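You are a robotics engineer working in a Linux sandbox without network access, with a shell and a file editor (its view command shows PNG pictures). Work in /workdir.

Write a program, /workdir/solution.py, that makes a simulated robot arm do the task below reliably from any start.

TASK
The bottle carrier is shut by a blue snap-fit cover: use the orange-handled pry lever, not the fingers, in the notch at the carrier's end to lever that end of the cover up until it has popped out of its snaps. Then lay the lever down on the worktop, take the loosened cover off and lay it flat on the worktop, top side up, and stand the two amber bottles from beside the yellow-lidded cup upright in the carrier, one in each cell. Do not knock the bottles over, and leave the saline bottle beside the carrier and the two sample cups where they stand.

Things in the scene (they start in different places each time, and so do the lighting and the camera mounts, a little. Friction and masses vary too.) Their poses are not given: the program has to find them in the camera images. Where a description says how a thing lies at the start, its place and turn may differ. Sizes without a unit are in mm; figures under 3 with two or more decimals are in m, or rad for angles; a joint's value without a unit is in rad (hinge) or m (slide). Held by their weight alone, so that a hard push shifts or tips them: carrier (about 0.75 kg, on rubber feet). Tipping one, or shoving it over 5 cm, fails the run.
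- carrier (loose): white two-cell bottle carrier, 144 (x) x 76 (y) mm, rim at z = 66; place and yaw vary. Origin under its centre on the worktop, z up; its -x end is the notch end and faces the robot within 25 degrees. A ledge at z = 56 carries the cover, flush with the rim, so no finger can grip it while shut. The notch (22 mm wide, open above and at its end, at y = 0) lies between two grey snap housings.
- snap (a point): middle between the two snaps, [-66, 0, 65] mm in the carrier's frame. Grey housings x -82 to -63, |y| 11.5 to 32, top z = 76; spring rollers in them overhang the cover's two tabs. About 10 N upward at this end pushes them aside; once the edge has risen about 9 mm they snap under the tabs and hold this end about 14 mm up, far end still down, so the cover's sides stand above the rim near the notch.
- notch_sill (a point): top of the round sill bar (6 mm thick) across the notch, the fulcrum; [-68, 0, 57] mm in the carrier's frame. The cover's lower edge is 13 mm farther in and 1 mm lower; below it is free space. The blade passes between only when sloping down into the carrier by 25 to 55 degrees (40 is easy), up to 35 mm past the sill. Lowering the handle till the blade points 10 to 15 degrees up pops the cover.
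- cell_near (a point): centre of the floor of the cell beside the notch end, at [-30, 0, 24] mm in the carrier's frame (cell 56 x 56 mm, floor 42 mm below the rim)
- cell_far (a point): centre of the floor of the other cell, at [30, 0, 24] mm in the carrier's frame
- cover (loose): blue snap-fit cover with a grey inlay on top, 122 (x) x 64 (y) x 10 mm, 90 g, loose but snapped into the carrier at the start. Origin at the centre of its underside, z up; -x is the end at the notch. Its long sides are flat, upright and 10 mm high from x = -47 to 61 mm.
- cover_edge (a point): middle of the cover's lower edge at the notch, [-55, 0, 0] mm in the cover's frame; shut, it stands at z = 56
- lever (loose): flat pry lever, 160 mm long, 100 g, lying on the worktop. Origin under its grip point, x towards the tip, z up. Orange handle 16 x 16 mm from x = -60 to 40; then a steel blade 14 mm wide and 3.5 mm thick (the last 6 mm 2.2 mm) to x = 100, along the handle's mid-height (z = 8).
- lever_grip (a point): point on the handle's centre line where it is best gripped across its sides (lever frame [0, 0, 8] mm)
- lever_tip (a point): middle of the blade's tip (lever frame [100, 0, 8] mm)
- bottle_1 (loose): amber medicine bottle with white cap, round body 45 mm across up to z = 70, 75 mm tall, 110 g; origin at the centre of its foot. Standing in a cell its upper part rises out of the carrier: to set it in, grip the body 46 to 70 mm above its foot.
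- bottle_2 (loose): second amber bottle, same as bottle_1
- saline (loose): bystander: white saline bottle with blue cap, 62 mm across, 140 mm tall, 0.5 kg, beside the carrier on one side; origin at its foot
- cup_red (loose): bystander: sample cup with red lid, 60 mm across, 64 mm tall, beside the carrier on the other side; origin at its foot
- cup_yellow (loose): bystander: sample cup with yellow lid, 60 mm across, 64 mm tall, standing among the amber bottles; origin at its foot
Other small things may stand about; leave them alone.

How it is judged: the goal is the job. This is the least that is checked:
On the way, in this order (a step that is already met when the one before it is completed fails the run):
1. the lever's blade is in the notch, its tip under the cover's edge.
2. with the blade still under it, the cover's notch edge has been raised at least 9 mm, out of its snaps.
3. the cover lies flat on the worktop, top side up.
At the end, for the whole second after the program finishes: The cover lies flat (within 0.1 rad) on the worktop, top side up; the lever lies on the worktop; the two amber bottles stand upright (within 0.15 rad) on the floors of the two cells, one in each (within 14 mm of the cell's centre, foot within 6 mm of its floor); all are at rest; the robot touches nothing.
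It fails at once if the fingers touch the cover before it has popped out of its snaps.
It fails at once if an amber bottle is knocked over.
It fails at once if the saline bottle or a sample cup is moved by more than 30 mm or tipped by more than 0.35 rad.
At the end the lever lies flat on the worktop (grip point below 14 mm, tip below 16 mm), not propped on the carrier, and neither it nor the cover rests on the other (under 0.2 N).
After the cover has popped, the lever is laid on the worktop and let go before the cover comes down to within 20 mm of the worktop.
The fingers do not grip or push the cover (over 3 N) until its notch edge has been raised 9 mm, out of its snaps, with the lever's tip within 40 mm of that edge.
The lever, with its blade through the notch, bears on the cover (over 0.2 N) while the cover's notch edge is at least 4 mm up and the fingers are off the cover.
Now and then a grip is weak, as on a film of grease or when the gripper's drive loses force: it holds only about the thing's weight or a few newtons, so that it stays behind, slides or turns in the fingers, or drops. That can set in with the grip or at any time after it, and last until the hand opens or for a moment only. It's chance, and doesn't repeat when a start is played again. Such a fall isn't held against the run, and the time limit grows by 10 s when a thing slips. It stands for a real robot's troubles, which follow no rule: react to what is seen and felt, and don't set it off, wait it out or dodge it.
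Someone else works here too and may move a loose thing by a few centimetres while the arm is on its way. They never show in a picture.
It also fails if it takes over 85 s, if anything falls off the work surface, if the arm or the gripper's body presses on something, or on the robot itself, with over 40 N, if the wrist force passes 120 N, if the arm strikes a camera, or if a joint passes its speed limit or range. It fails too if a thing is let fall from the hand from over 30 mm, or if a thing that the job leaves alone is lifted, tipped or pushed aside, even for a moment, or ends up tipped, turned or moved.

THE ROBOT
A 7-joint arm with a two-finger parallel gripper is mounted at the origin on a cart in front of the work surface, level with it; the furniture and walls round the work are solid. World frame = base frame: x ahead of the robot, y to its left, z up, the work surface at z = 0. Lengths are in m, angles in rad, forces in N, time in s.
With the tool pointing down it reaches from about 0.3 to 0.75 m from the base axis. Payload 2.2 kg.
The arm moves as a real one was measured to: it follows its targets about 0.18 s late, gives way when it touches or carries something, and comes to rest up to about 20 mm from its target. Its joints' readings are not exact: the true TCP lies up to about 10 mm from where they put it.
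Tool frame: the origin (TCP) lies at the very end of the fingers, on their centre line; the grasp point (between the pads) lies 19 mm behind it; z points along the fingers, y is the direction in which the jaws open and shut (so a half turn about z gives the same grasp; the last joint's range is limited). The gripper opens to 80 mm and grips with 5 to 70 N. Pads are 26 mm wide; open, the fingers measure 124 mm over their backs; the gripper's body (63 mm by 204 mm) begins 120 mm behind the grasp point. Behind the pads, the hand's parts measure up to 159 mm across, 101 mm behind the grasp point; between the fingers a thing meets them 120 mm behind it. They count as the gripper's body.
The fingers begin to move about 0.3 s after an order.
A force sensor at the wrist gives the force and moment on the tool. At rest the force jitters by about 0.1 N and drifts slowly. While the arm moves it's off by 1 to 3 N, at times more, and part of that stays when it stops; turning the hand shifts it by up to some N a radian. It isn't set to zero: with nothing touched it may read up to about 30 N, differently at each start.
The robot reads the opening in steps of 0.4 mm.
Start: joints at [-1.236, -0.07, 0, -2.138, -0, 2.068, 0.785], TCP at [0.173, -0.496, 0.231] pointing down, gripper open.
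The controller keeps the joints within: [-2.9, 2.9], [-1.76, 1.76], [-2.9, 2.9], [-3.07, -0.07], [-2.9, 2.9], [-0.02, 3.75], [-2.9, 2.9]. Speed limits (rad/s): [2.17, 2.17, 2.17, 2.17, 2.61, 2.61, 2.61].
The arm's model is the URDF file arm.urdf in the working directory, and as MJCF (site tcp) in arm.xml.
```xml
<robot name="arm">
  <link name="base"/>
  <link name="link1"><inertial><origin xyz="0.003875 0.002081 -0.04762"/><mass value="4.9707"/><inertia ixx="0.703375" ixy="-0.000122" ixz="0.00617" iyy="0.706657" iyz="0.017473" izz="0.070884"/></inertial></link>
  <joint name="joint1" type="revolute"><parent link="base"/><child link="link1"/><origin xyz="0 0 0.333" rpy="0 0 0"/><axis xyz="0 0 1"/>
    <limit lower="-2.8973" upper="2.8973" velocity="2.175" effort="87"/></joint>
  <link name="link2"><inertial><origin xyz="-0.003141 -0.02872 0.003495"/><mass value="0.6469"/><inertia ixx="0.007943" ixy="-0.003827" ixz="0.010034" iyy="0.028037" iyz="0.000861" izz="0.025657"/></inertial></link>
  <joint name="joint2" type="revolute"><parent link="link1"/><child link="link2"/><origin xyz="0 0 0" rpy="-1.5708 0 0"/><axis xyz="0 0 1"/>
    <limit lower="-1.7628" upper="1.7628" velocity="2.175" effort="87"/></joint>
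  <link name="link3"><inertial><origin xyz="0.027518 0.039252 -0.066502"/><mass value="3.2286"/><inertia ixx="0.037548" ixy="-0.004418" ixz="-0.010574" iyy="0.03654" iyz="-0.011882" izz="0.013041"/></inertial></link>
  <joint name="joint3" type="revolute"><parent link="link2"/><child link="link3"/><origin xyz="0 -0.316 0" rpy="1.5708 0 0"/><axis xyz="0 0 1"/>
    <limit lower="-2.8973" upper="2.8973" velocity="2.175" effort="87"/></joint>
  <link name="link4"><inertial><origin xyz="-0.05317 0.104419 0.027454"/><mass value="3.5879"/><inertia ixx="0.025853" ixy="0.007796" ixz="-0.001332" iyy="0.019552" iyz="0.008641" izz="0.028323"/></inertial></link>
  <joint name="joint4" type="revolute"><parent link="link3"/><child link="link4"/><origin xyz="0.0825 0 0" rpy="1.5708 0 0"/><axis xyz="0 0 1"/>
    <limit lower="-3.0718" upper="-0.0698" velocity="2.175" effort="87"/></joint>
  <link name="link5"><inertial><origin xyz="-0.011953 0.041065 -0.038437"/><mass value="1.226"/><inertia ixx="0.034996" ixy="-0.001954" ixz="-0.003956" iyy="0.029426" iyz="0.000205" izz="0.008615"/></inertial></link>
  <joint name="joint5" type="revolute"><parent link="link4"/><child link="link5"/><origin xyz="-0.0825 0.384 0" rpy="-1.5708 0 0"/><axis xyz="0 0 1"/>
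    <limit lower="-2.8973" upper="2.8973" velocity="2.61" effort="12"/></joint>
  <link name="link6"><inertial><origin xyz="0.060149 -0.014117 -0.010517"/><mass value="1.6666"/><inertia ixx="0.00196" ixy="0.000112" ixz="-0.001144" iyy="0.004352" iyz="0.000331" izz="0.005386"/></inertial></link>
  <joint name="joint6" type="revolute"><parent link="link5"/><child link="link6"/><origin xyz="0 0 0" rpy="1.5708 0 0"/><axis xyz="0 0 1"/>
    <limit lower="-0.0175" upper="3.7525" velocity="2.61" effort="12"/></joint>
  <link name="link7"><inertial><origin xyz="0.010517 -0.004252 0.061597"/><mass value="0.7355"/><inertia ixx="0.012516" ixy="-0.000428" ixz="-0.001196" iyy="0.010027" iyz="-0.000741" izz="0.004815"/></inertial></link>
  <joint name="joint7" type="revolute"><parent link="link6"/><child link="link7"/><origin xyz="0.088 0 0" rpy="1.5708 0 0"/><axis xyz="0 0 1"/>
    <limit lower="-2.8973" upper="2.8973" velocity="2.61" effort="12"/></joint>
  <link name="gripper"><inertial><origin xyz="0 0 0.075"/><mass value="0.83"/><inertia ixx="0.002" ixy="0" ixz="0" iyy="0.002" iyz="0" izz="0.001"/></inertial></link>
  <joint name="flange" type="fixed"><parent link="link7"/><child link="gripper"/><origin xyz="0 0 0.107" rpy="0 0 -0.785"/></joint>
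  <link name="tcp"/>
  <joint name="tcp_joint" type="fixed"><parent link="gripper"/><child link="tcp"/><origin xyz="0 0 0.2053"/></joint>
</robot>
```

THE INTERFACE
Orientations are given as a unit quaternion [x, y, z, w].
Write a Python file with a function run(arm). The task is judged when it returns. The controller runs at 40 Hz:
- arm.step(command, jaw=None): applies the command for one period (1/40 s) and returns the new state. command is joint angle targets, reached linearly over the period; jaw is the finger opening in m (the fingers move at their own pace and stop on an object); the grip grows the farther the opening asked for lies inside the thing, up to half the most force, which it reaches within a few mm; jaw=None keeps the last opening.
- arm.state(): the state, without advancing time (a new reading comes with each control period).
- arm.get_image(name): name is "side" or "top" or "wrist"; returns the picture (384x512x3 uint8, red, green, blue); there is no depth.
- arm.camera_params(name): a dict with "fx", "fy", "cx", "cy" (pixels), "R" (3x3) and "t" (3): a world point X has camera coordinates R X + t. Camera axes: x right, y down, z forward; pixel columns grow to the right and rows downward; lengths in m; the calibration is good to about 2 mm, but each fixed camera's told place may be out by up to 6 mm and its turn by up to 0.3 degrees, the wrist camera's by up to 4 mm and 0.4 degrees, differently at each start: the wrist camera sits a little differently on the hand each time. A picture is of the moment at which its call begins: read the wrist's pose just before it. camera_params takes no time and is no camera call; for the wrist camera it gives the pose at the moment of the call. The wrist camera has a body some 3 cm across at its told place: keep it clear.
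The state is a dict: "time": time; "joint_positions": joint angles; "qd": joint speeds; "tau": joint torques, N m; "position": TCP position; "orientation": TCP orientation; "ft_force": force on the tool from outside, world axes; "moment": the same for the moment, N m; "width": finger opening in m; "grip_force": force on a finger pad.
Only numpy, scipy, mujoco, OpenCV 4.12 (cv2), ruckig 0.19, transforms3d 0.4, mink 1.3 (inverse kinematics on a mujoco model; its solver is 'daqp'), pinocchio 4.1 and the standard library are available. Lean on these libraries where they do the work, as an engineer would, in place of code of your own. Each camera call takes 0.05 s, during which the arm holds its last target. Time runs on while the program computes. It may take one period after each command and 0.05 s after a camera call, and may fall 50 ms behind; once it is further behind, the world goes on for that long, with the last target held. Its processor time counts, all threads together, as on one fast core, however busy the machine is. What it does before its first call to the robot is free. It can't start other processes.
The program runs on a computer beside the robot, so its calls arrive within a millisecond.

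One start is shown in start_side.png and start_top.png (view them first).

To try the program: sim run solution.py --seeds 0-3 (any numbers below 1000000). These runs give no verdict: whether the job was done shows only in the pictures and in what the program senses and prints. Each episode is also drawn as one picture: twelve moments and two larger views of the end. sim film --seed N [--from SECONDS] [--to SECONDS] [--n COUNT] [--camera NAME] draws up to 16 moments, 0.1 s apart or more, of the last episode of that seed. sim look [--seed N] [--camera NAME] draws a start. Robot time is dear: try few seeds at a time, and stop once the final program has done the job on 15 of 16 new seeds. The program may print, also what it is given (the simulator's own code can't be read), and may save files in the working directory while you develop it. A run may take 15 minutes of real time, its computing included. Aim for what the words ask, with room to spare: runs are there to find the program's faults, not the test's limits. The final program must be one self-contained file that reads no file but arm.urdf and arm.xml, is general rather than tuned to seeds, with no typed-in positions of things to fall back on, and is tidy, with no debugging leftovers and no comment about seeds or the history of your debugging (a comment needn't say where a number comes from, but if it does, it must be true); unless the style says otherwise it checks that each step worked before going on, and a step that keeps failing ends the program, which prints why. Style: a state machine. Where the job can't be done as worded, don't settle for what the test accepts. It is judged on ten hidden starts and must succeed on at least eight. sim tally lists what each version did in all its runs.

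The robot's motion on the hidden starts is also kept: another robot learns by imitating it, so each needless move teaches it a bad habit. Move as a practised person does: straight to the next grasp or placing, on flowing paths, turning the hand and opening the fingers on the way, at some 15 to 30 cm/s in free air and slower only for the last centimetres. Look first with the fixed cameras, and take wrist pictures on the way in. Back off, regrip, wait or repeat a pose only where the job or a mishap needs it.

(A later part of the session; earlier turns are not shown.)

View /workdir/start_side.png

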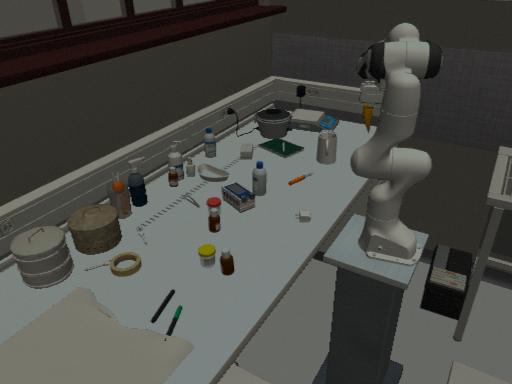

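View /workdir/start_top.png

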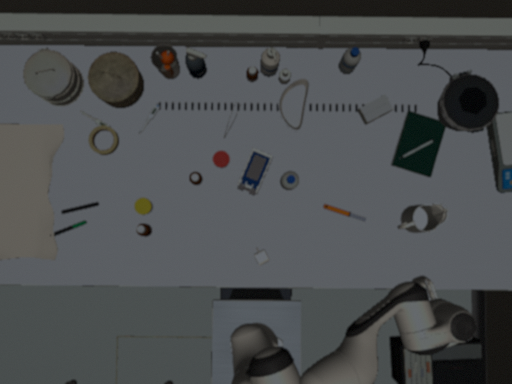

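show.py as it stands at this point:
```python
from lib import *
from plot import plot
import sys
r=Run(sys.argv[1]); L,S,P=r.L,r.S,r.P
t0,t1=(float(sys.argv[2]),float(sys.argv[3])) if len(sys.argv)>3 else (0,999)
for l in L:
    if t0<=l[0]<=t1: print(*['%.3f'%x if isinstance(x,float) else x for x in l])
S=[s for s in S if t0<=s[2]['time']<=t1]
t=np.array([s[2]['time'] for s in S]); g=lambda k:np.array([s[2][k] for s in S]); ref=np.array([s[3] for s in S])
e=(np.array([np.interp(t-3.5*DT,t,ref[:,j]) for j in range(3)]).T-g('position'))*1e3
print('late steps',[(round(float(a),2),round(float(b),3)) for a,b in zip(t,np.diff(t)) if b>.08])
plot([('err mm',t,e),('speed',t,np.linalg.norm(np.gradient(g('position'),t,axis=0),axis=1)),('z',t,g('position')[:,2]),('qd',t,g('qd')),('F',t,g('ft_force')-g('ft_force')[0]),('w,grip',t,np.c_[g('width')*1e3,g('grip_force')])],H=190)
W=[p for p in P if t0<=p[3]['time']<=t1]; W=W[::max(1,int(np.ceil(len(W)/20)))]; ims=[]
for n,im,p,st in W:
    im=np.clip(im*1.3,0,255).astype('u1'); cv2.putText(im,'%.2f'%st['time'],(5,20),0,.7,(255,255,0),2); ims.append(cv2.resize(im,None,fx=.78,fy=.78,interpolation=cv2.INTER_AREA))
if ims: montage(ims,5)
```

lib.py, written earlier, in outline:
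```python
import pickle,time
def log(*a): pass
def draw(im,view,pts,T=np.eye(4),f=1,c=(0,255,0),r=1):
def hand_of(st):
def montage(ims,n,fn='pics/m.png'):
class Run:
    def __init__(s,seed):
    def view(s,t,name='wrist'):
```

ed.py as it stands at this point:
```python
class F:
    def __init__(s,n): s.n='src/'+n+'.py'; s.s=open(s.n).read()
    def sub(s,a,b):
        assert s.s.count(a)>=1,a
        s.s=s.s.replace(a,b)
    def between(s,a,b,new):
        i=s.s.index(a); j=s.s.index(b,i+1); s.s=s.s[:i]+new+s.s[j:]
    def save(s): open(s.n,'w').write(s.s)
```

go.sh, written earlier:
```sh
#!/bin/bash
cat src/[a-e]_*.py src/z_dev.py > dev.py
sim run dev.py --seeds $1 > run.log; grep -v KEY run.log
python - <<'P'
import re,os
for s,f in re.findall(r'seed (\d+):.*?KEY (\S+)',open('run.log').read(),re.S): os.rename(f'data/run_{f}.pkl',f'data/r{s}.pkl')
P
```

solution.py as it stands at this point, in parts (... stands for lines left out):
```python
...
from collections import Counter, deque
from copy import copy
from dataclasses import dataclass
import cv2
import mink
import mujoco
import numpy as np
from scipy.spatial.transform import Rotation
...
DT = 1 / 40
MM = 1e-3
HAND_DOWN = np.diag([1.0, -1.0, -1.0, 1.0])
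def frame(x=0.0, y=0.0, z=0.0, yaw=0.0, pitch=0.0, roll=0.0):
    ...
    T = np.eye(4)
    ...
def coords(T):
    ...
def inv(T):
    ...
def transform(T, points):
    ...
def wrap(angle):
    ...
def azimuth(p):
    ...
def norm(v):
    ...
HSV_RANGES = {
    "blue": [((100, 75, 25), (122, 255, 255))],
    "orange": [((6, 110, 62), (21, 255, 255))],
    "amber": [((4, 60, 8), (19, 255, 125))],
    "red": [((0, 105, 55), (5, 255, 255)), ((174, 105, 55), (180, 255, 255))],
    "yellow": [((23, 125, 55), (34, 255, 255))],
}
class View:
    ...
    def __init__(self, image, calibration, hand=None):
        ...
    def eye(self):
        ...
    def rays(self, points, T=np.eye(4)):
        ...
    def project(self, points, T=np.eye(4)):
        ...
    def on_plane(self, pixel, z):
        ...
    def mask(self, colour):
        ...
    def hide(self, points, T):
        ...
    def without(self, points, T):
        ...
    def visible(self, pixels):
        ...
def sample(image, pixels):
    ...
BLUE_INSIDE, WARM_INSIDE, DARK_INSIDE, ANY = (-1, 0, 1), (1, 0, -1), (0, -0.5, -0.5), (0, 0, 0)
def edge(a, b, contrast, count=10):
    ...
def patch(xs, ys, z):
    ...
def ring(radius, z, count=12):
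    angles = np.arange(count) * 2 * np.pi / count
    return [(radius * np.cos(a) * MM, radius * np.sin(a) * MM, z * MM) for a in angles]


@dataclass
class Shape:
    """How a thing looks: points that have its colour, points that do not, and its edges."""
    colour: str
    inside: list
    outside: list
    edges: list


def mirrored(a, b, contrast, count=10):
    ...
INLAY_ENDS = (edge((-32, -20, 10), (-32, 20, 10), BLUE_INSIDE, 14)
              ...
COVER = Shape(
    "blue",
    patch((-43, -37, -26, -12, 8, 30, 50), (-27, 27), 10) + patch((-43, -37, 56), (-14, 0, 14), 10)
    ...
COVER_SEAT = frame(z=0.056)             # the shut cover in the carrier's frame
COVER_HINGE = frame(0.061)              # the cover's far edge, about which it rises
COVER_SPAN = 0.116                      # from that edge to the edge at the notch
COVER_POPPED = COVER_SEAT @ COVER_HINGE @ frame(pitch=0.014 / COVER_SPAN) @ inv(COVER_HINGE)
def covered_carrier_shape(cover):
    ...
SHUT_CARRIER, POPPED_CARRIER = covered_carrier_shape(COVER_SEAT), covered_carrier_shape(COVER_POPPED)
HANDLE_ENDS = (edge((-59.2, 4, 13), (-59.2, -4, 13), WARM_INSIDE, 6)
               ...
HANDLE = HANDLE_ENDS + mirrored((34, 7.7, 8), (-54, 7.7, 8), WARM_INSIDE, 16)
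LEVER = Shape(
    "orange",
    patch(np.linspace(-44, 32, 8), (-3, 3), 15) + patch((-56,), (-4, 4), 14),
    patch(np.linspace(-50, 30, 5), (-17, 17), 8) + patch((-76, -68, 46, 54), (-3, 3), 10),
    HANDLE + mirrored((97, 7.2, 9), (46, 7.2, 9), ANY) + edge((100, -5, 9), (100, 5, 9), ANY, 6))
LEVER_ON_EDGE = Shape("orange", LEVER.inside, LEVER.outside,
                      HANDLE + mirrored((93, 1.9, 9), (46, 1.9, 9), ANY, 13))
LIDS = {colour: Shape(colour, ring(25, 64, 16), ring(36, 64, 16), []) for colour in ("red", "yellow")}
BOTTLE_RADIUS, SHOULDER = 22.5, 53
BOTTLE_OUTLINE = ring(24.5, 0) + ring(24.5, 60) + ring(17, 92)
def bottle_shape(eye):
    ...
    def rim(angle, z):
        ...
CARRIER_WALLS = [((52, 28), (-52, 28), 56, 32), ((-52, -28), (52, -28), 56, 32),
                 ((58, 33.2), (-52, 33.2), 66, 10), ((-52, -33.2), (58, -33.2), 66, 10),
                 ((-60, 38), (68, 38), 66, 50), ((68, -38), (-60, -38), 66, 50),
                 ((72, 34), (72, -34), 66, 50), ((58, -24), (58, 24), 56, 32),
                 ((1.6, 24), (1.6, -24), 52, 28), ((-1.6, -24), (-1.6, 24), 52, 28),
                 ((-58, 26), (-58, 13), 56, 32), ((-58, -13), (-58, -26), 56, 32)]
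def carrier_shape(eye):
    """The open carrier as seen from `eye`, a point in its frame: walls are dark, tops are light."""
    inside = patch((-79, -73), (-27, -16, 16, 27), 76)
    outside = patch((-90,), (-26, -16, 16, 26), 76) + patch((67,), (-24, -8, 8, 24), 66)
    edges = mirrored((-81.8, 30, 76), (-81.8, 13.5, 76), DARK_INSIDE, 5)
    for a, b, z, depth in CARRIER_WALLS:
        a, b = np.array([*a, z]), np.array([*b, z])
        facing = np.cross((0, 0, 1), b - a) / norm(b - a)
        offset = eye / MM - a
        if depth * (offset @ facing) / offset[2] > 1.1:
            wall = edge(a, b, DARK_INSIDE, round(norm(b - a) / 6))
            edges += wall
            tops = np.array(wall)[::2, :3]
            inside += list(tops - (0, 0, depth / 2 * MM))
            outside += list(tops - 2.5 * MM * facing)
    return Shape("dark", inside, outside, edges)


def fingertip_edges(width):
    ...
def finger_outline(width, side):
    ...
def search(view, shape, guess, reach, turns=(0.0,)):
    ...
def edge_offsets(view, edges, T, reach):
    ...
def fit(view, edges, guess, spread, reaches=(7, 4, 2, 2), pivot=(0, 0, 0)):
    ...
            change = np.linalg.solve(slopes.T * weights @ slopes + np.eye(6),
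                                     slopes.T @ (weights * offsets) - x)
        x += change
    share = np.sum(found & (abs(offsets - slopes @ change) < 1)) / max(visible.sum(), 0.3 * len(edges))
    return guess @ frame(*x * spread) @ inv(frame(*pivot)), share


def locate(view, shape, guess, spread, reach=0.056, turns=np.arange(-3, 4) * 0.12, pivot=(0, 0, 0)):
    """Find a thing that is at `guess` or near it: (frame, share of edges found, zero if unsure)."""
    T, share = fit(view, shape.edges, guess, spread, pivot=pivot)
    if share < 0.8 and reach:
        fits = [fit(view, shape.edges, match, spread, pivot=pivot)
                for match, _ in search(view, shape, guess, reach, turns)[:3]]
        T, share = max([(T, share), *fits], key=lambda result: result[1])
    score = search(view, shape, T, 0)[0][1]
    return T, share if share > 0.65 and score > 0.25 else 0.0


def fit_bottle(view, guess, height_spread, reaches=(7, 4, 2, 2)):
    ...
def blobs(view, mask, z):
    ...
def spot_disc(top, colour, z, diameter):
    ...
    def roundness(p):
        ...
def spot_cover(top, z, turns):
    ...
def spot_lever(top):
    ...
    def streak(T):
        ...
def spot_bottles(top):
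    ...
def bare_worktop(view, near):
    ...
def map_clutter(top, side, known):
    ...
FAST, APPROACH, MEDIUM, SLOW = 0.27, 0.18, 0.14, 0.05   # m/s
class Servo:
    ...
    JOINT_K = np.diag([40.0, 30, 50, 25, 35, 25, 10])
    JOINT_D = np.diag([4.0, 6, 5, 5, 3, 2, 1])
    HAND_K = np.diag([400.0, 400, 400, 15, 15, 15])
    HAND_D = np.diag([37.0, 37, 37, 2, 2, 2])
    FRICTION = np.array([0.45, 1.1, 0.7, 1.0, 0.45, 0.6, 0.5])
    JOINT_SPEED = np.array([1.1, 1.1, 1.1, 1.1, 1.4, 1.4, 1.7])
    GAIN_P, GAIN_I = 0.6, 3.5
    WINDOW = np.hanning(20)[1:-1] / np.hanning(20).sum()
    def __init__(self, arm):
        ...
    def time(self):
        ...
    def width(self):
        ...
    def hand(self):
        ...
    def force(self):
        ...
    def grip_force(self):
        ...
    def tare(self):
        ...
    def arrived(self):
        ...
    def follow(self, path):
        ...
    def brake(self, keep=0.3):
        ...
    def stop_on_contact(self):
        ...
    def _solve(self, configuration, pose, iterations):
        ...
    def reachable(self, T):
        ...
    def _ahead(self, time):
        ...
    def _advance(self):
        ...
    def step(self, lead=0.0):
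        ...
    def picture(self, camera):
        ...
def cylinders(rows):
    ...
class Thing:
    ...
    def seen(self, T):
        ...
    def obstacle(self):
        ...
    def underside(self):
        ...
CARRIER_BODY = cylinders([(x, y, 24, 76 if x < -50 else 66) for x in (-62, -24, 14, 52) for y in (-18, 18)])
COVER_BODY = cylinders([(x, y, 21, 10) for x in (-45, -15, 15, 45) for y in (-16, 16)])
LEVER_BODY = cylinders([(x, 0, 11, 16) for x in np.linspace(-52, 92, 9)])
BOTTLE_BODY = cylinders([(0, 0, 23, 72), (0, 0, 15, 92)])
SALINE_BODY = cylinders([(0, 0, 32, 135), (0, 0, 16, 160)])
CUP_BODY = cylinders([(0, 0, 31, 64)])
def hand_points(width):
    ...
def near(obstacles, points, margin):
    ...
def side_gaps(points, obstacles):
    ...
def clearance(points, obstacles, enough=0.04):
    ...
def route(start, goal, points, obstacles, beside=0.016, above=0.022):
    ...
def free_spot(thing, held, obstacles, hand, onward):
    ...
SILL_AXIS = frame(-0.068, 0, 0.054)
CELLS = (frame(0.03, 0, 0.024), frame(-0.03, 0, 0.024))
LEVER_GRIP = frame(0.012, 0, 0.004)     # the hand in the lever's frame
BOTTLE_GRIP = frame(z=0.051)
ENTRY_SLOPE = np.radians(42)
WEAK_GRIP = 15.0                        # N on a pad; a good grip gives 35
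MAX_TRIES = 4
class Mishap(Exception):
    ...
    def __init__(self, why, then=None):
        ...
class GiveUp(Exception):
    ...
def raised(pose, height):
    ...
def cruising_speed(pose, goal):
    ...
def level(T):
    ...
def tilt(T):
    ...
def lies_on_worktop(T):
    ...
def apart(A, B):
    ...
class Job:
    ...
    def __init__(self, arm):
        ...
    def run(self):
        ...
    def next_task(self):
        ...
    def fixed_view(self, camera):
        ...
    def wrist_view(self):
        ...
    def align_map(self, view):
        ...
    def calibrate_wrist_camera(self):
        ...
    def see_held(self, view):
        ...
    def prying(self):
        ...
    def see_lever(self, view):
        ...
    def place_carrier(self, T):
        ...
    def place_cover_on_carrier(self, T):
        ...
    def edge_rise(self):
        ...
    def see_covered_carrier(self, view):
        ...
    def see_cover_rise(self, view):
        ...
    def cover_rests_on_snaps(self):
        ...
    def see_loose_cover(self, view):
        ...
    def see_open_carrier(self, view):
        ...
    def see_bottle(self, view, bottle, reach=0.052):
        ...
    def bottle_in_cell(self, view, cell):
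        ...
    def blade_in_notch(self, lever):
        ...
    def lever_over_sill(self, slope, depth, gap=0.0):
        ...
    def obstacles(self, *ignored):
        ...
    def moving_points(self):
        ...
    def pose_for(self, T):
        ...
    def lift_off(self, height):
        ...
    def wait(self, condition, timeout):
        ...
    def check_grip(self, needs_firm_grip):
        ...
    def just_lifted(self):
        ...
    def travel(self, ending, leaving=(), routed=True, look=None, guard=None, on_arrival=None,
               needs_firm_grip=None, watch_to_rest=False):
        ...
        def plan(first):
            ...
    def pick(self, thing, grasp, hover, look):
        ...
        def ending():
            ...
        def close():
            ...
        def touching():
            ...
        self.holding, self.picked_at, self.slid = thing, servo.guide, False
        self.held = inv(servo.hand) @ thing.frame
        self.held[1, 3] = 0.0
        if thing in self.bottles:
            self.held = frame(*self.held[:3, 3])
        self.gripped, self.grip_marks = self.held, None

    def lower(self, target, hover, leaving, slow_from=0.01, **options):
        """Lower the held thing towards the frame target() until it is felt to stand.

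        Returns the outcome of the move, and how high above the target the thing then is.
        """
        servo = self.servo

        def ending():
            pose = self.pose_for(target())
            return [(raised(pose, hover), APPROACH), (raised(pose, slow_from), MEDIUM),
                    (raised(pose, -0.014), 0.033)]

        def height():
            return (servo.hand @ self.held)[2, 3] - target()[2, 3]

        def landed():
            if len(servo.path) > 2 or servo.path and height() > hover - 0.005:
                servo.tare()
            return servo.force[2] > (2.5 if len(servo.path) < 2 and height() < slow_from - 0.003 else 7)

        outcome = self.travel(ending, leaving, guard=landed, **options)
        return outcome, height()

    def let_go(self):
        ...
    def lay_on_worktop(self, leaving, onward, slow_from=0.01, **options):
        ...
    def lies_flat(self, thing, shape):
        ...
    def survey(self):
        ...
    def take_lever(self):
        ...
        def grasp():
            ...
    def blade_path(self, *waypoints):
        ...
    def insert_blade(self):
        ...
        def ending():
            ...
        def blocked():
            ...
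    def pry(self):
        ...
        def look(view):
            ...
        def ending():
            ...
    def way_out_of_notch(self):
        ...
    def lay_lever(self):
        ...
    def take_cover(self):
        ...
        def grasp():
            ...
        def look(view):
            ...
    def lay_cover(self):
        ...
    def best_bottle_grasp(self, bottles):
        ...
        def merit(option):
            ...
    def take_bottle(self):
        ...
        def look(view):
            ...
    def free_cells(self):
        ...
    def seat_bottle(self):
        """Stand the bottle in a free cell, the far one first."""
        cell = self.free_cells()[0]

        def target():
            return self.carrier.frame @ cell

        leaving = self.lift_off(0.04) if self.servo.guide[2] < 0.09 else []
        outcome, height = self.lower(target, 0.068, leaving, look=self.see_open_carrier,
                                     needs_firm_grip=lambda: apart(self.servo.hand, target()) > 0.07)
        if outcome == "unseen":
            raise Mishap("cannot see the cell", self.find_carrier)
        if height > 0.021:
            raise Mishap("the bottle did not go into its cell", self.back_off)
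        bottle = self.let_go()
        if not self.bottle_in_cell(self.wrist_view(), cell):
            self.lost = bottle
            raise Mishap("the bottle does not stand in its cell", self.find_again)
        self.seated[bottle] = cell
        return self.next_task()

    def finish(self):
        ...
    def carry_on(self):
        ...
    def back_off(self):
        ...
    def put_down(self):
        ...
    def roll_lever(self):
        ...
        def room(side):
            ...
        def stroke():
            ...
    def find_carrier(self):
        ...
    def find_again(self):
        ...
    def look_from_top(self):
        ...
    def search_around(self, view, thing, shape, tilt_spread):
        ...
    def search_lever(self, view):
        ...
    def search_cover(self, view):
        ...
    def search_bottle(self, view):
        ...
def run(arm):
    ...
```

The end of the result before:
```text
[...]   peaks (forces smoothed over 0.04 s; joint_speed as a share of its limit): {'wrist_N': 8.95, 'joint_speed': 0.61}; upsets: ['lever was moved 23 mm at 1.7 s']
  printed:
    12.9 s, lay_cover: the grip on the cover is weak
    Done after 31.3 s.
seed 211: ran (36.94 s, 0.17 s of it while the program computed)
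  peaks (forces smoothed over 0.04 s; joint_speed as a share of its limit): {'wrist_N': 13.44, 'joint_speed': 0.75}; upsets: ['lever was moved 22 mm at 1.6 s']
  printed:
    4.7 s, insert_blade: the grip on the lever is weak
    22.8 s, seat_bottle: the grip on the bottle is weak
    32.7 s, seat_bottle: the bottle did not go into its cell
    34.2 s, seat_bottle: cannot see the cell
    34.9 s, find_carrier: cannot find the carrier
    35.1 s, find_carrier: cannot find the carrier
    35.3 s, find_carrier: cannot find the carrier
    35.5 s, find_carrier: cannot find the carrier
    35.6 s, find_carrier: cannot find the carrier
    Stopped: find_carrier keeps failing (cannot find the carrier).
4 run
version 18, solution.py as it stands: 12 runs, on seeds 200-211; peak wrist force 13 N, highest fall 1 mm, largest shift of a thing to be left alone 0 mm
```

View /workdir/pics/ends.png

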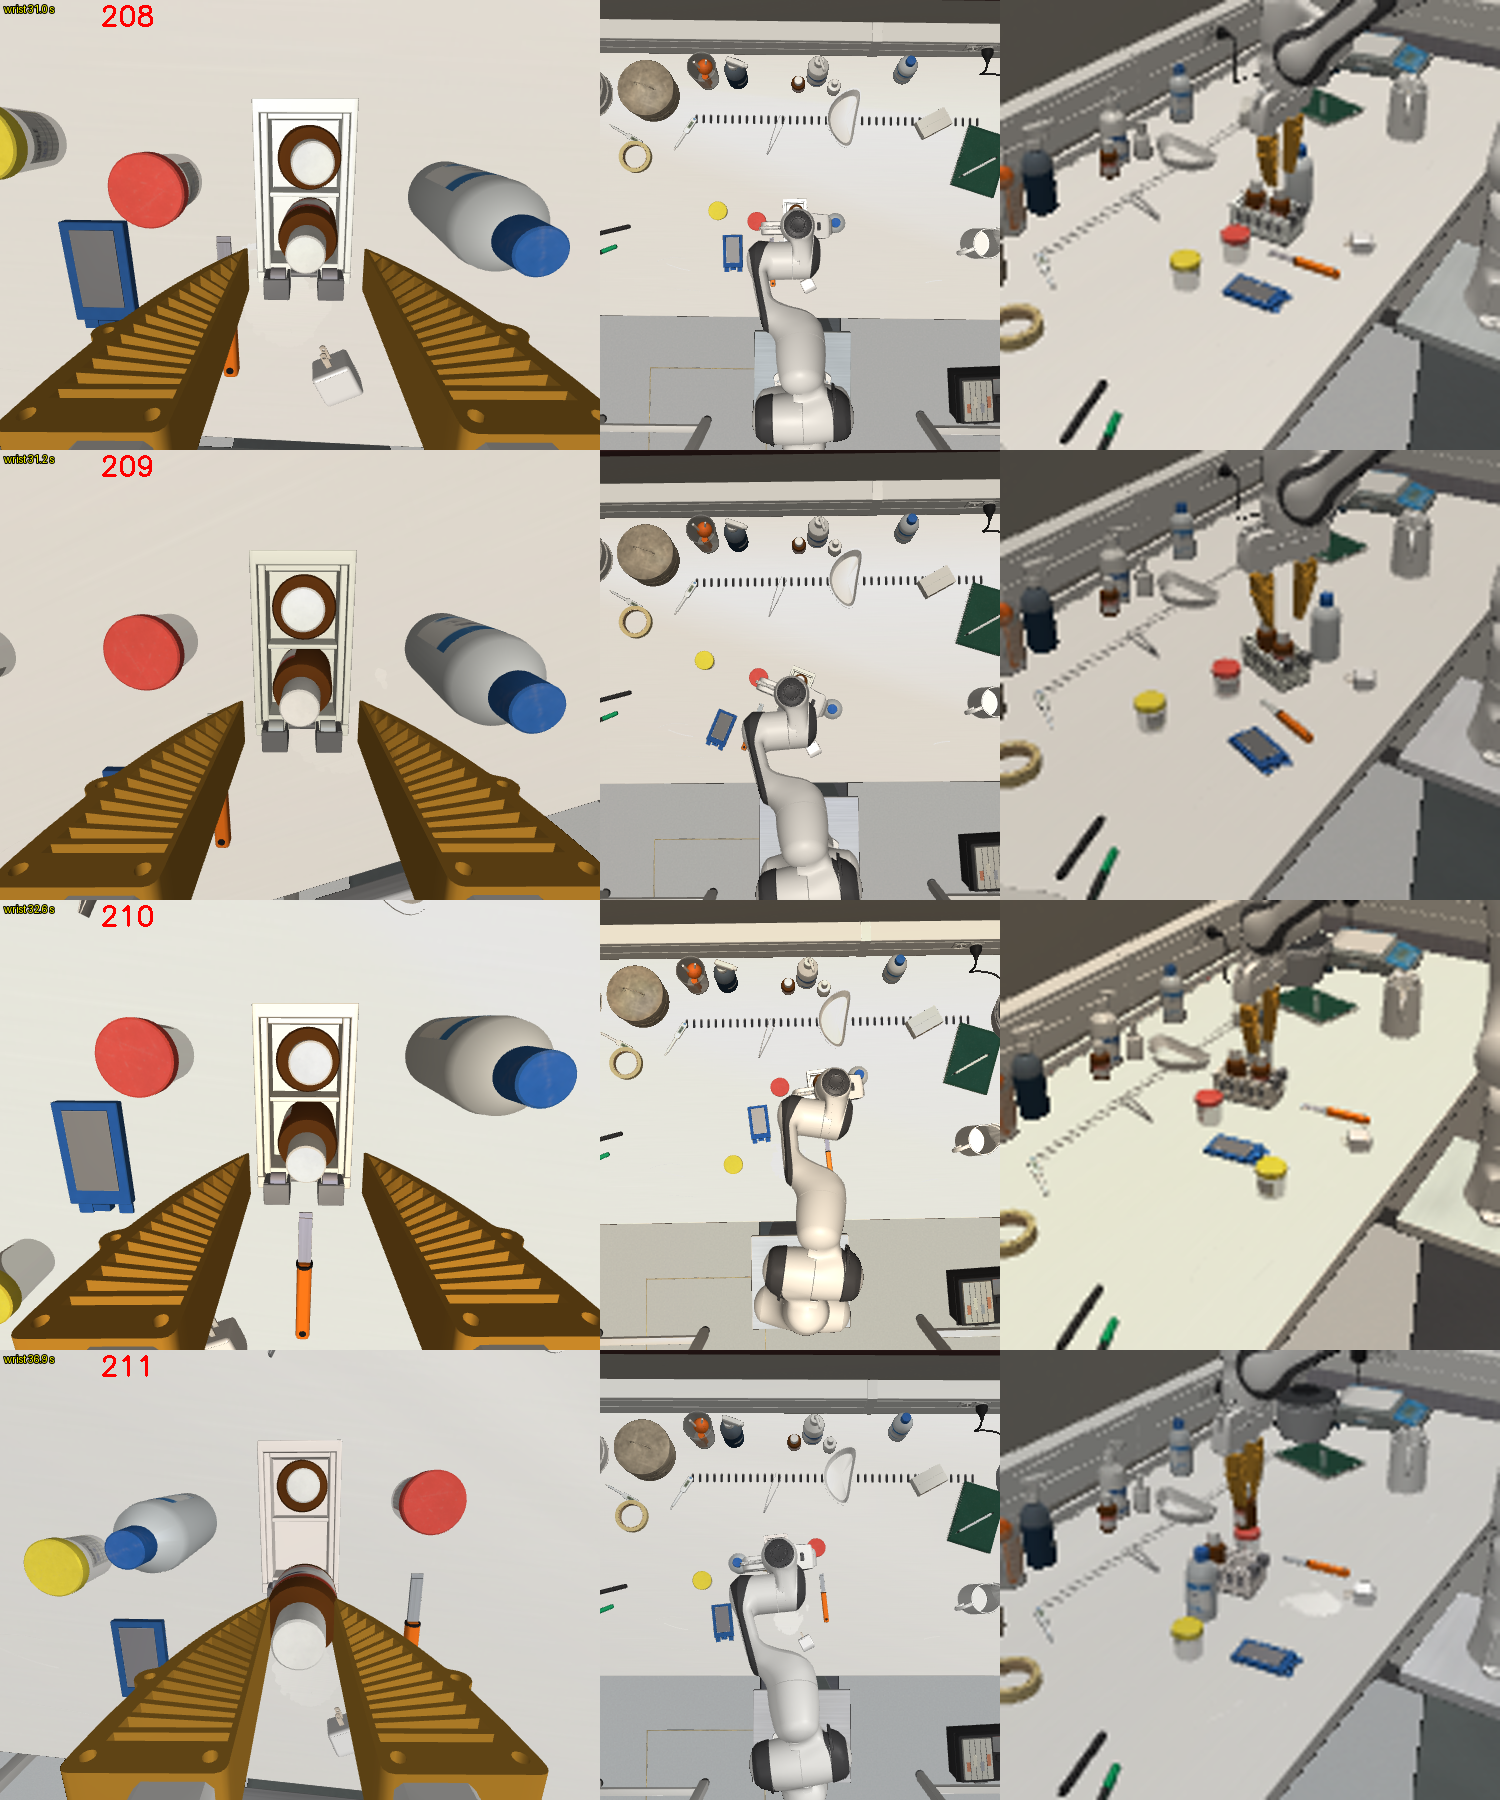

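```bash
cd /workdir && sim film --seed 211 --from 29.6 --to 34.1 --n 16 --camera wrist; cp pics/part_*_211.png pics/f211.png; ls pics/part_*211*
```

View /workdir/pics/f211.png

```text
picture: /workdir/pics/part_4_211.png
pics/part_4_211.png
```

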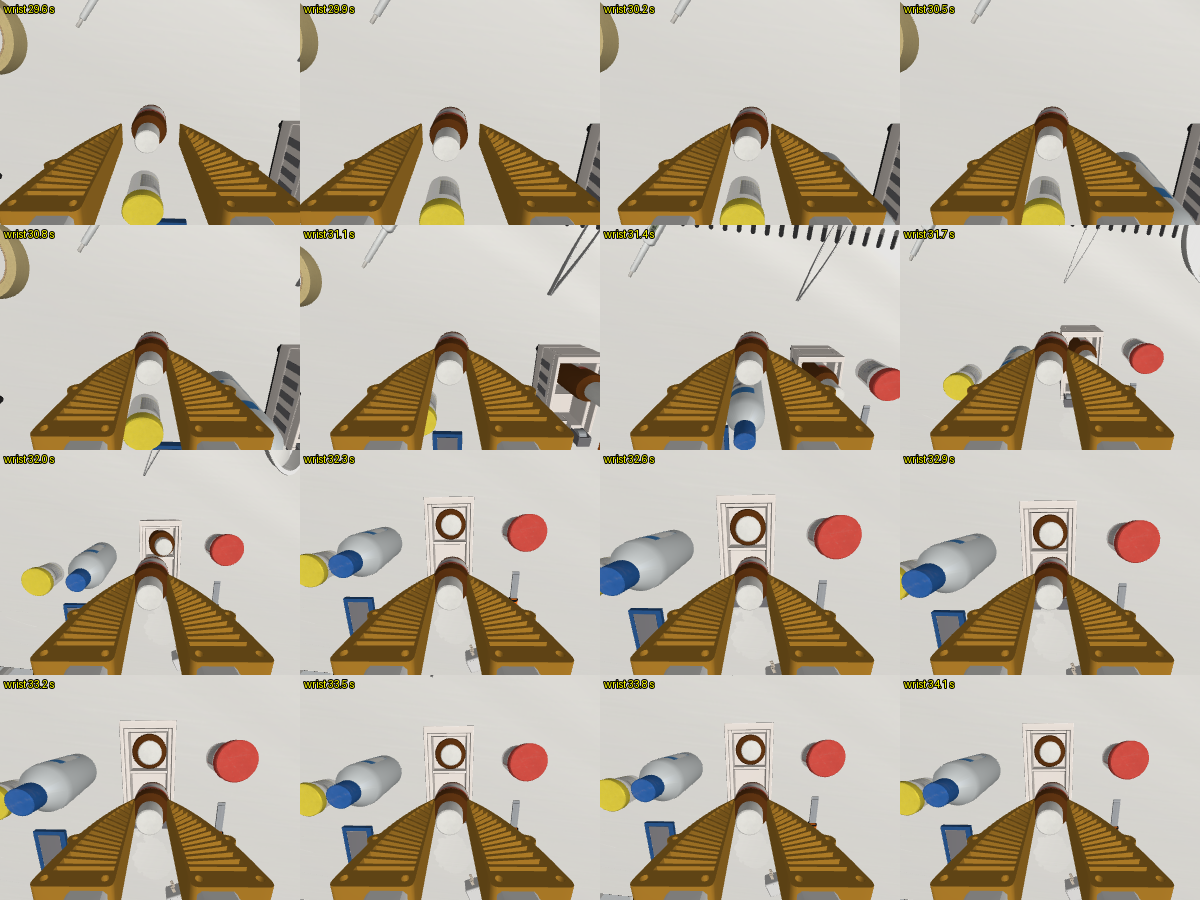

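```bash
cd /workdir && ./go.sh 211; python show.py 211 14 40 | grep -v "held\|bottle [01]"
```

```text
seed 211: ran (33.76 s, 0.26 s of it while the program computed)
  peaks (forces smoothed over 0.04 s; joint_speed as a share of its limit): {'wrist_N': 13.53, 'joint_speed': 0.75}; upsets: ['lever was moved 22 mm at 1.6 s']
  printed:
    3.6 s, insert_blade: the grip on the lever is weak
    29.3 s, seat_bottle: the bottle did not go into its cell
    30.9 s, seat_bottle: cannot see the cell
    31.6 s, find_carrier: cannot find the carrier
    31.8 s, find_carrier: cannot find the carrier
    31.9 s, find_carrier: cannot find the carrier
    32.1 s, find_carrier: cannot find the carrier
    32.3 s, find_carrier: cannot find the carrier
    Stopped: find_carrier keeps failing (cannot find the carrier).
seed 211 drawn, picture: /workdir/pics/film_129_211.png
1 run
14.117 locate blue 0.211 0.208 [ 0.585   0.0654  0.0611  0.0308  0.1126 -0.0098]
14.367 locate blue 0.724 0.722 [ 0.5848  0.0674  0.0688  0.1163  0.1131 -0.0001]
14.517 locate blue 0.895 0.760 [ 0.5856  0.069   0.0658  0.1134  0.1131 -0.0005]
14.667 locate blue 0.992 0.812 [ 0.5859  0.0697  0.0635  0.1128  0.1131 -0.0006]
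14.817 locate blue 0.980 0.926 [ 0.5861  0.0696  0.0628  0.1084  0.1115 -0.001 ]
15.067 locate blue 1.000 1.000 [ 0.5856  0.0688  0.0622  0.1078  0.1052 -0.0011]
15.717 grip arrived 0.059 28.140 [ 0.0213 -0.0004 -0.0066 -0.0016  0.1047 -0.0008]
15.717 state lay_cover
18.342 landed stopped -0.000 [-0.4327 -0.9033  2.7481]
18.842 locate blue 0.864 1.000 [ 0.3717  0.2571 -0.0003  0.1057  0.0045 -0.0043]
18.842 state take_bottle
21.042 grip arrived 0.038 33.410 [-0.0007  0.0011 -0.0522 -0.3066  0.0009  0.0014]
21.042 state seat_bottle
21.867 locate dark 0.700 0.983 [ 0.5861  0.0691  0.002   0.1084 -0.      0.    ]
22.117 locate dark 0.803 0.965 [ 0.5869  0.0674  0.0018  0.1073 -0.      0.    ]
22.267 locate dark 0.445 0.986 [ 0.5863  0.0666  0.0012  0.1075 -0.      0.    ]
22.417 locate dark 0.428 1.000 [ 0.587   0.0663  0.001   0.1063 -0.      0.    ]
22.567 locate dark 0.208 0.927 [ 0.5856  0.066   0.0013  0.1092 -0.      0.    ]
22.817 locate dark 0.279 0.872 [ 0.5846  0.0663 -0.0009  0.1088 -0.      0.    ]
23.067 locate dark 0.311 0.951 [ 0.584   0.0681 -0.0027  0.1021 -0.      0.    ]
23.317 locate dark 0.337 0.900 [ 0.5839  0.0691 -0.002   0.0993 -0.      0.    ]
23.567 locate dark 0.336 0.897 [ 0.5838  0.0692 -0.0018  0.1025 -0.      0.    ]
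23.617 landed stopped 0.000 [-1.4103  0.8584  2.7565]
24.142 state take_bottle
26.967 grip arrived 0.038 29.670 [ 0.     -0.0004 -0.0515 -0.1041 -0.0013 -0.0008]
26.967 state seat_bottle
28.042 locate dark 0.205 0.487 [ 0.584   0.0631 -0.0018  0.0958 -0.      0.    ]
28.292 locate dark 0.213 0.599 [ 0.5837  0.0632 -0.0018  0.0987 -0.      0.    ]
28.442 locate dark 0.293 1.000 [ 0.584   0.063  -0.0017  0.1022 -0.      0.    ]
28.592 locate dark 0.290 1.000 [ 0.5842  0.0633 -0.0017  0.1035 -0.      0.    ]
28.742 locate dark 0.228 1.000 [ 0.5841  0.0639 -0.0017  0.1072 -0.      0.    ]
28.992 locate dark 0.142 0.985 [ 0.5852  0.0664  0.0009  0.1101 -0.      0.    ]
29.242 locate dark 0.154 1.000 [ 0.5848  0.0679  0.0002  0.1109 -0.      0.    ]
29.317 landed stopped 0.028 [-0.1344  1.9811  9.5008]
29.317 state back_off
29.942 state seat_bottle
30.017 locate dark 0.147 1.000 [ 0.5853  0.0674  0.0013  0.1107 -0.      0.    ]
30.267 locate dark 0.148 1.000 [ 0.585   0.0667  0.0015  0.1093 -0.      0.    ]
30.417 locate dark 0.138 0.985 [ 0.5851  0.0664  0.0014  0.1103 -0.      0.    ]
30.567 locate dark 0.151 0.985 [ 0.5853  0.0665  0.0011  0.1095 -0.      0.    ]
30.717 locate dark 0.121 1.000 [ 0.5853  0.0669  0.0012  0.1098 -0.      0.    ]
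30.867 locate dark 0.123 1.000 [ 0.5851  0.0669  0.0012  0.1099 -0.      0.    ]
30.867 landed unseen 0.068 [-0.0638  0.3741  0.2036]
30.867 state find_carrier
31.592 locate dark 0.145 0.943 [ 0.5854  0.0648 -0.0006  0.1109 -0.      0.    ]
31.592 state find_carrier
31.767 locate dark 0.140 0.973 [ 0.5856  0.0647 -0.0005  0.109  -0.      0.    ]
31.767 state find_carrier
31.942 locate dark 0.143 0.973 [ 0.5855  0.0647 -0.0007  0.1092 -0.      0.    ]
31.942 state find_carrier
32.117 locate dark 0.147 0.973 [ 0.5855  0.0647 -0.0007  0.1087 -0.      0.    ]
32.117 state find_carrier
32.292 locate dark 0.148 0.973 [ 0.5855  0.0647 -0.0006  0.1086 -0.      0.    ]
late steps []
```

```bash
cd /workdir && cat > t_entry.py <<'E'
from lib import *
import glob,re
allrej=[]
for f in sorted(glob.glob('data/r[0-9]*.pkl'),key=lambda f:int(re.findall(r'\d+',f)[0])):
    s=int(re.findall(r'\d+',f)[0]); L,S=pickle.load(open(f,'rb'))[:2]
    st=[l for l in L if l[1]=='state']; out=[]
    t=np.array([x[2]['time'] for x in S]); P=np.array([x[2]['position'] for x in S])
    for a,b in zip(st,st[1:]):
        if a[2]!='seat_bottle': continue
        loc=[l for l in L if a[0]<l[0]<=b[0] and l[1]=='locate' and l[2]=='dark' and l[4]>.85]
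        i=np.flatnonzero((t>a[0]+1)&(t<b[0])&(P[:,2]<.056+.051))
        if not len(i) or not loc: continue
        i=i[0]; c=np.array([np.interp(t[i],[l[0]-.075 for l in loc],[l[5][k] for l in loc]) for k in range(4)])
        o=transform(inv(frame(*c)),P[i]); out.append('(%.1f %.1f) sc %.2f'%((abs(o[0])-.03)*np.sign(o[0])*1e3,o[1]*1e3,min(l[3] for l in loc)))
    print(s,*out,sep='   ')
    allrej+=[(s,round(l[0],1),l[2],round(float(l[3]),2),round(float(l[4]),2)) for l in L if l[1]=='locate' and l[4]>.8 and l[3]<=.25 and l[2]!='dark']
print(allrej)
E
python t_entry.py
```

```text
0   (0.8 -1.0) sc 0.40   (-165.1 264.6) sc 0.34
1   (0.2 0.5) sc 0.36   (-1.8 -3.5) sc 0.39
2   (2.4 -1.9) sc 0.38   (1.1 -1.6) sc 0.35
3   (2.3 -0.6) sc 0.34   (0.7 -0.8) sc 0.39
4   (2.9 -0.4) sc 0.36   (1.3 -0.6) sc 0.32
5   (2.1 -0.3) sc 0.34   (-0.3 -0.3) sc 0.29
6   (2.4 -0.6) sc 0.33   (1.1 -0.8) sc 0.31
7   (2.9 -0.3) sc 0.36   (1.2 -0.7) sc 0.35
11   (1.2 3.4) sc 0.37   (-0.2 -0.6) sc 0.31
12   (3.5 -0.0) sc 0.34   (-0.5 -0.2) sc 0.34
13   (-1.2 -2.3) sc 0.28   (0.1 -1.3) sc 0.31
15   (3.3 -0.8) sc 0.30   (-0.1 -1.7) sc 0.27
29   (-265.1 220.7) sc 0.37   (-244.1 427.5) sc 0.27
31   (0.2 -2.3) sc 0.26   (0.2 -1.3) sc 0.41
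44   (0.6 0.5) sc 0.32   (-0.6 -1.3) sc 0.31
51   (3.0 -1.1) sc 0.21   (1.1 0.3) sc 0.33
58   (2.7 -0.3) sc 0.39   (-0.6 -1.3) sc 0.29
100   (1.3 -0.6) sc 0.34   (-206.1 320.5) sc 0.34
101
102   (2.8 -1.8) sc 0.37   (-58.0 282.9) sc 0.32
103   (0.1 -0.8) sc 0.37   (-0.4 -1.5) sc 0.36
104   (1.4 0.1) sc 0.39   (0.9 -1.1) sc 0.35
105   (4.2 -1.7) sc 0.38   (1.4 -1.3) sc 0.39
106   (0.7 -1.5) sc 0.36   (0.2 -1.4) sc 0.30
107   (0.4 -0.5) sc 0.33   (11.1 -2.6) sc 0.30   (-0.5 -2.4) sc 0.29
108   (1.0 -2.1) sc 0.30   (-0.7 -1.4) sc 0.33
109   (3.3 -0.2) sc 0.35   (0.4 -1.0) sc 0.34
110   (0.7 -2.3) sc 0.24   (0.1 -1.1) sc 0.23
111   (2.5 -1.5) sc 0.37   (0.9 -1.4) sc 0.34
211   (2.9 -1.8) sc 0.21   (-1.8 -4.4) sc 0.14
[(6, 0.6, 'orange', 0.11, 1.0), (6, 1.1, 'orange', 0.11, 1.0), (29, 2.5, 'orange', 0.14, 1.0), (51, 0.8, 'orange', 0.23, 1.0), (58, 1.3, 'orange', 0.11, 1.0), (101, 1.3, 'orange', 0.14, 1.0), (101, 1.5, 'orange', 0.13, 1.0)]
```

```bash
cd /workdir && cat > t_gates.py <<'E'
from lib import *
import glob,re,collections
D=collections.defaultdict(list)
for f in glob.glob('data/r[0-9]*.pkl'):
    s=int(re.findall(r'\d+',f)[0]); L=pickle.load(open(f,'rb'))[0]
    st=[l for l in L if l[1]=='state']
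    for a,b in zip(st,st[1:]):
        W=[l for l in L if a[0]<l[0]<=b[0]]
        if a[2] in('take_lever','take_cover','insert_blade'):
            loc=[l for l in W if l[1]=='locate' and l[0]>b[0]-1.7]
            if b[0]-a[0]>1.8 and loc: D[a[2]].append((min(l[3] for l in loc[-3:]),min(l[4] for l in loc[-3:]),s))
        if a[2] in('lay_lever','lay_cover'):
            loc=[l for l in W if l[1]=='locate']
            if loc: D[a[2]].append((loc[-1][3],loc[-1][4],s))
        if a[2]=='take_bottle':
            g=[l for l in W if l[1]=='grip']; loc=[l for l in W if l[1]=='bottle']
            S=None
            if loc and b[0]-a[0]>1.8:
                ts=sorted({l[0] for l in loc})[-3:]
                best=[max((l for l in loc if l[0]==t),key=lambda l:l[3]) for t in ts]
                D[a[2]].append((min(l[2] for l in best),min(l[3] for l in best),s))
for k,v in D.items():
    print(k,len(v),'\n  score',[(round(float(a),2),round(float(b),2),s) for a,b,s in sorted(v)[:6]],'\n  share',[(round(float(a),2),round(float(b),2),s) for a,b,s in sorted(v,key=lambda x:x[1])[:6]])
E
python t_gates.py
```

```text
take_lever 30 
  score [(0.28, 0.81, 29), (0.29, 0.9, 11), (0.33, 1.0, 110), (0.33, 1.0, 111), (0.39, 1.0, 58), (0.4, 1.0, 6)] 
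  share [(0.61, 0.75, 100), (0.28, 0.81, 29), (0.69, 0.83, 44), (0.96, 0.87, 5), (0.88, 0.9, 3), (0.29, 0.9, 11)]
insert_blade 31 
  score [(0.07, 0.13, 109), (0.46, 0.9, 31), (0.46, 0.91, 5), (0.46, 0.91, 15), (0.46, 0.91, 4), (0.46, 0.91, 3)] 
  share [(0.07, 0.13, 109), (0.57, 0.87, 0), (0.59, 0.87, 109), (0.57, 0.89, 103), (0.57, 0.89, 58), (0.59, 0.89, 13)]
lay_lever 30 
  score [(0.76, 1.0, 11), (0.78, 1.0, 51), (0.78, 1.0, 211), (0.78, 1.0, 108), (0.78, 1.0, 58), (0.78, 1.0, 2)] 
  share [(0.8, 0.86, 1), (0.81, 0.99, 107), (0.78, 1.0, 100), (0.81, 1.0, 105), (0.78, 1.0, 2), (0.8, 1.0, 29)]
take_cover 30 
  score [(0.46, 1.0, 2), (0.59, 0.96, 1), (0.72, 1.0, 4), (0.72, 1.0, 109), (0.74, 0.71, 15), (0.76, 0.96, 3)] 
  share [(0.74, 0.71, 15), (0.95, 0.8, 101), (0.98, 0.81, 211), (0.92, 0.82, 100), (1.0, 0.88, 29), (1.0, 0.88, 44)]
lay_cover 29 
  score [(0.86, 1.0, 0), (0.86, 1.0, 1), (0.86, 1.0, 2), (0.86, 1.0, 3), (0.86, 1.0, 4), (0.86, 1.0, 5)] 
  share [(0.86, 1.0, 100), (0.86, 1.0, 105), (0.86, 1.0, 2), (0.86, 1.0, 29), (0.86, 1.0, 109), (0.86, 1.0, 15)]
take_bottle 59 
  score [(0.14, 0.1, 106), (0.31, 1.0, 102), (0.34, 1.0, 110), (0.44, 1.0, 106), (0.5, 0.98, 5), (0.57, 0.98, 1)] 
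  share [(0.14, 0.1, 106), (0.94, 0.76, 11), (0.84, 0.77, 44), (0.92, 0.78, 11), (0.74, 0.82, 15), (0.98, 0.85, 29)]
```

```bash
cd /workdir && python - <<'E'
from ed import F
f=F('b_vision')
f.sub('''def locate(view, shape, guess, spread, reach=0.056, turns=np.arange(-3, 4) * 0.12, pivot=(0, 0, 0)):''','''def locate(view, shape, guess, spread, reach=0.056, turns=np.arange(-3, 4) * 0.12, pivot=(0, 0, 0)):''')
f.sub("share > 0.65 and score > 0.25 else 0.0","share > 0.65 and score > shape.least_score else 0.0")
f.sub("    edges: list\n","    edges: list\n    least_score: float = 0.25   # how well the colours must match\n")
f.sub('Shape("dark", inside, outside, edges)','Shape("dark", inside, outside, edges, least_score=0.0)')
f.save()
f=F('e_job')
f.sub("def lower(self, target, hover, leaving, slow_from=0.01, **options):","def lower(self, target, hover, leaving, slow_from=0.01, speed=MEDIUM, **options):")
f.sub("(raised(pose, slow_from), MEDIUM),","(raised(pose, slow_from), speed),")
f.sub("self.lower(target, 0.068, leaving, look=","self.lower(target, 0.068, leaving, speed=0.095, look=")
f.save()
E
./go.sh 211,51,105 | grep -v drawn; python t_entry.py | grep -E "^(211|51|105) "
```

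```text
seed 211: ran (31.02 s, 0.25 s of it while the program computed)
  peaks (forces smoothed over 0.04 s; joint_speed as a share of its limit): {'wrist_N': 7.35, 'joint_speed': 0.75}; upsets: ['lever was moved 22 mm at 1.6 s']
  printed:
    Done after 29.6 s.
seed 51: ran (32.16 s, 0.21 s of it while the program computed)
  peaks (forces smoothed over 0.04 s; joint_speed as a share of its limit): {'wrist_N': 9.13, 'joint_speed': 0.52}
  printed:
    3.8 s, insert_blade: the grip on the lever is weak
    Done after 30.8 s.
seed 105: ran (31.12 s, 0.19 s of it while the program computed)
  peaks (forces smoothed over 0.04 s; joint_speed as a share of its limit): {'wrist_N': 5.99, 'joint_speed': 0.76}; upsets: ['lever was moved 29 mm at 1.9 s']
  printed:
    Done after 29.7 s.
3 run
51   (2.9 -0.7) sc 0.20   (0.8 0.0) sc 0.29
105   (3.9 -1.4) sc 0.35   (1.6 -0.9) sc 0.39
211   (2.6 -1.4) sc 0.21   (-1.4 -3.9) sc 0.14
```

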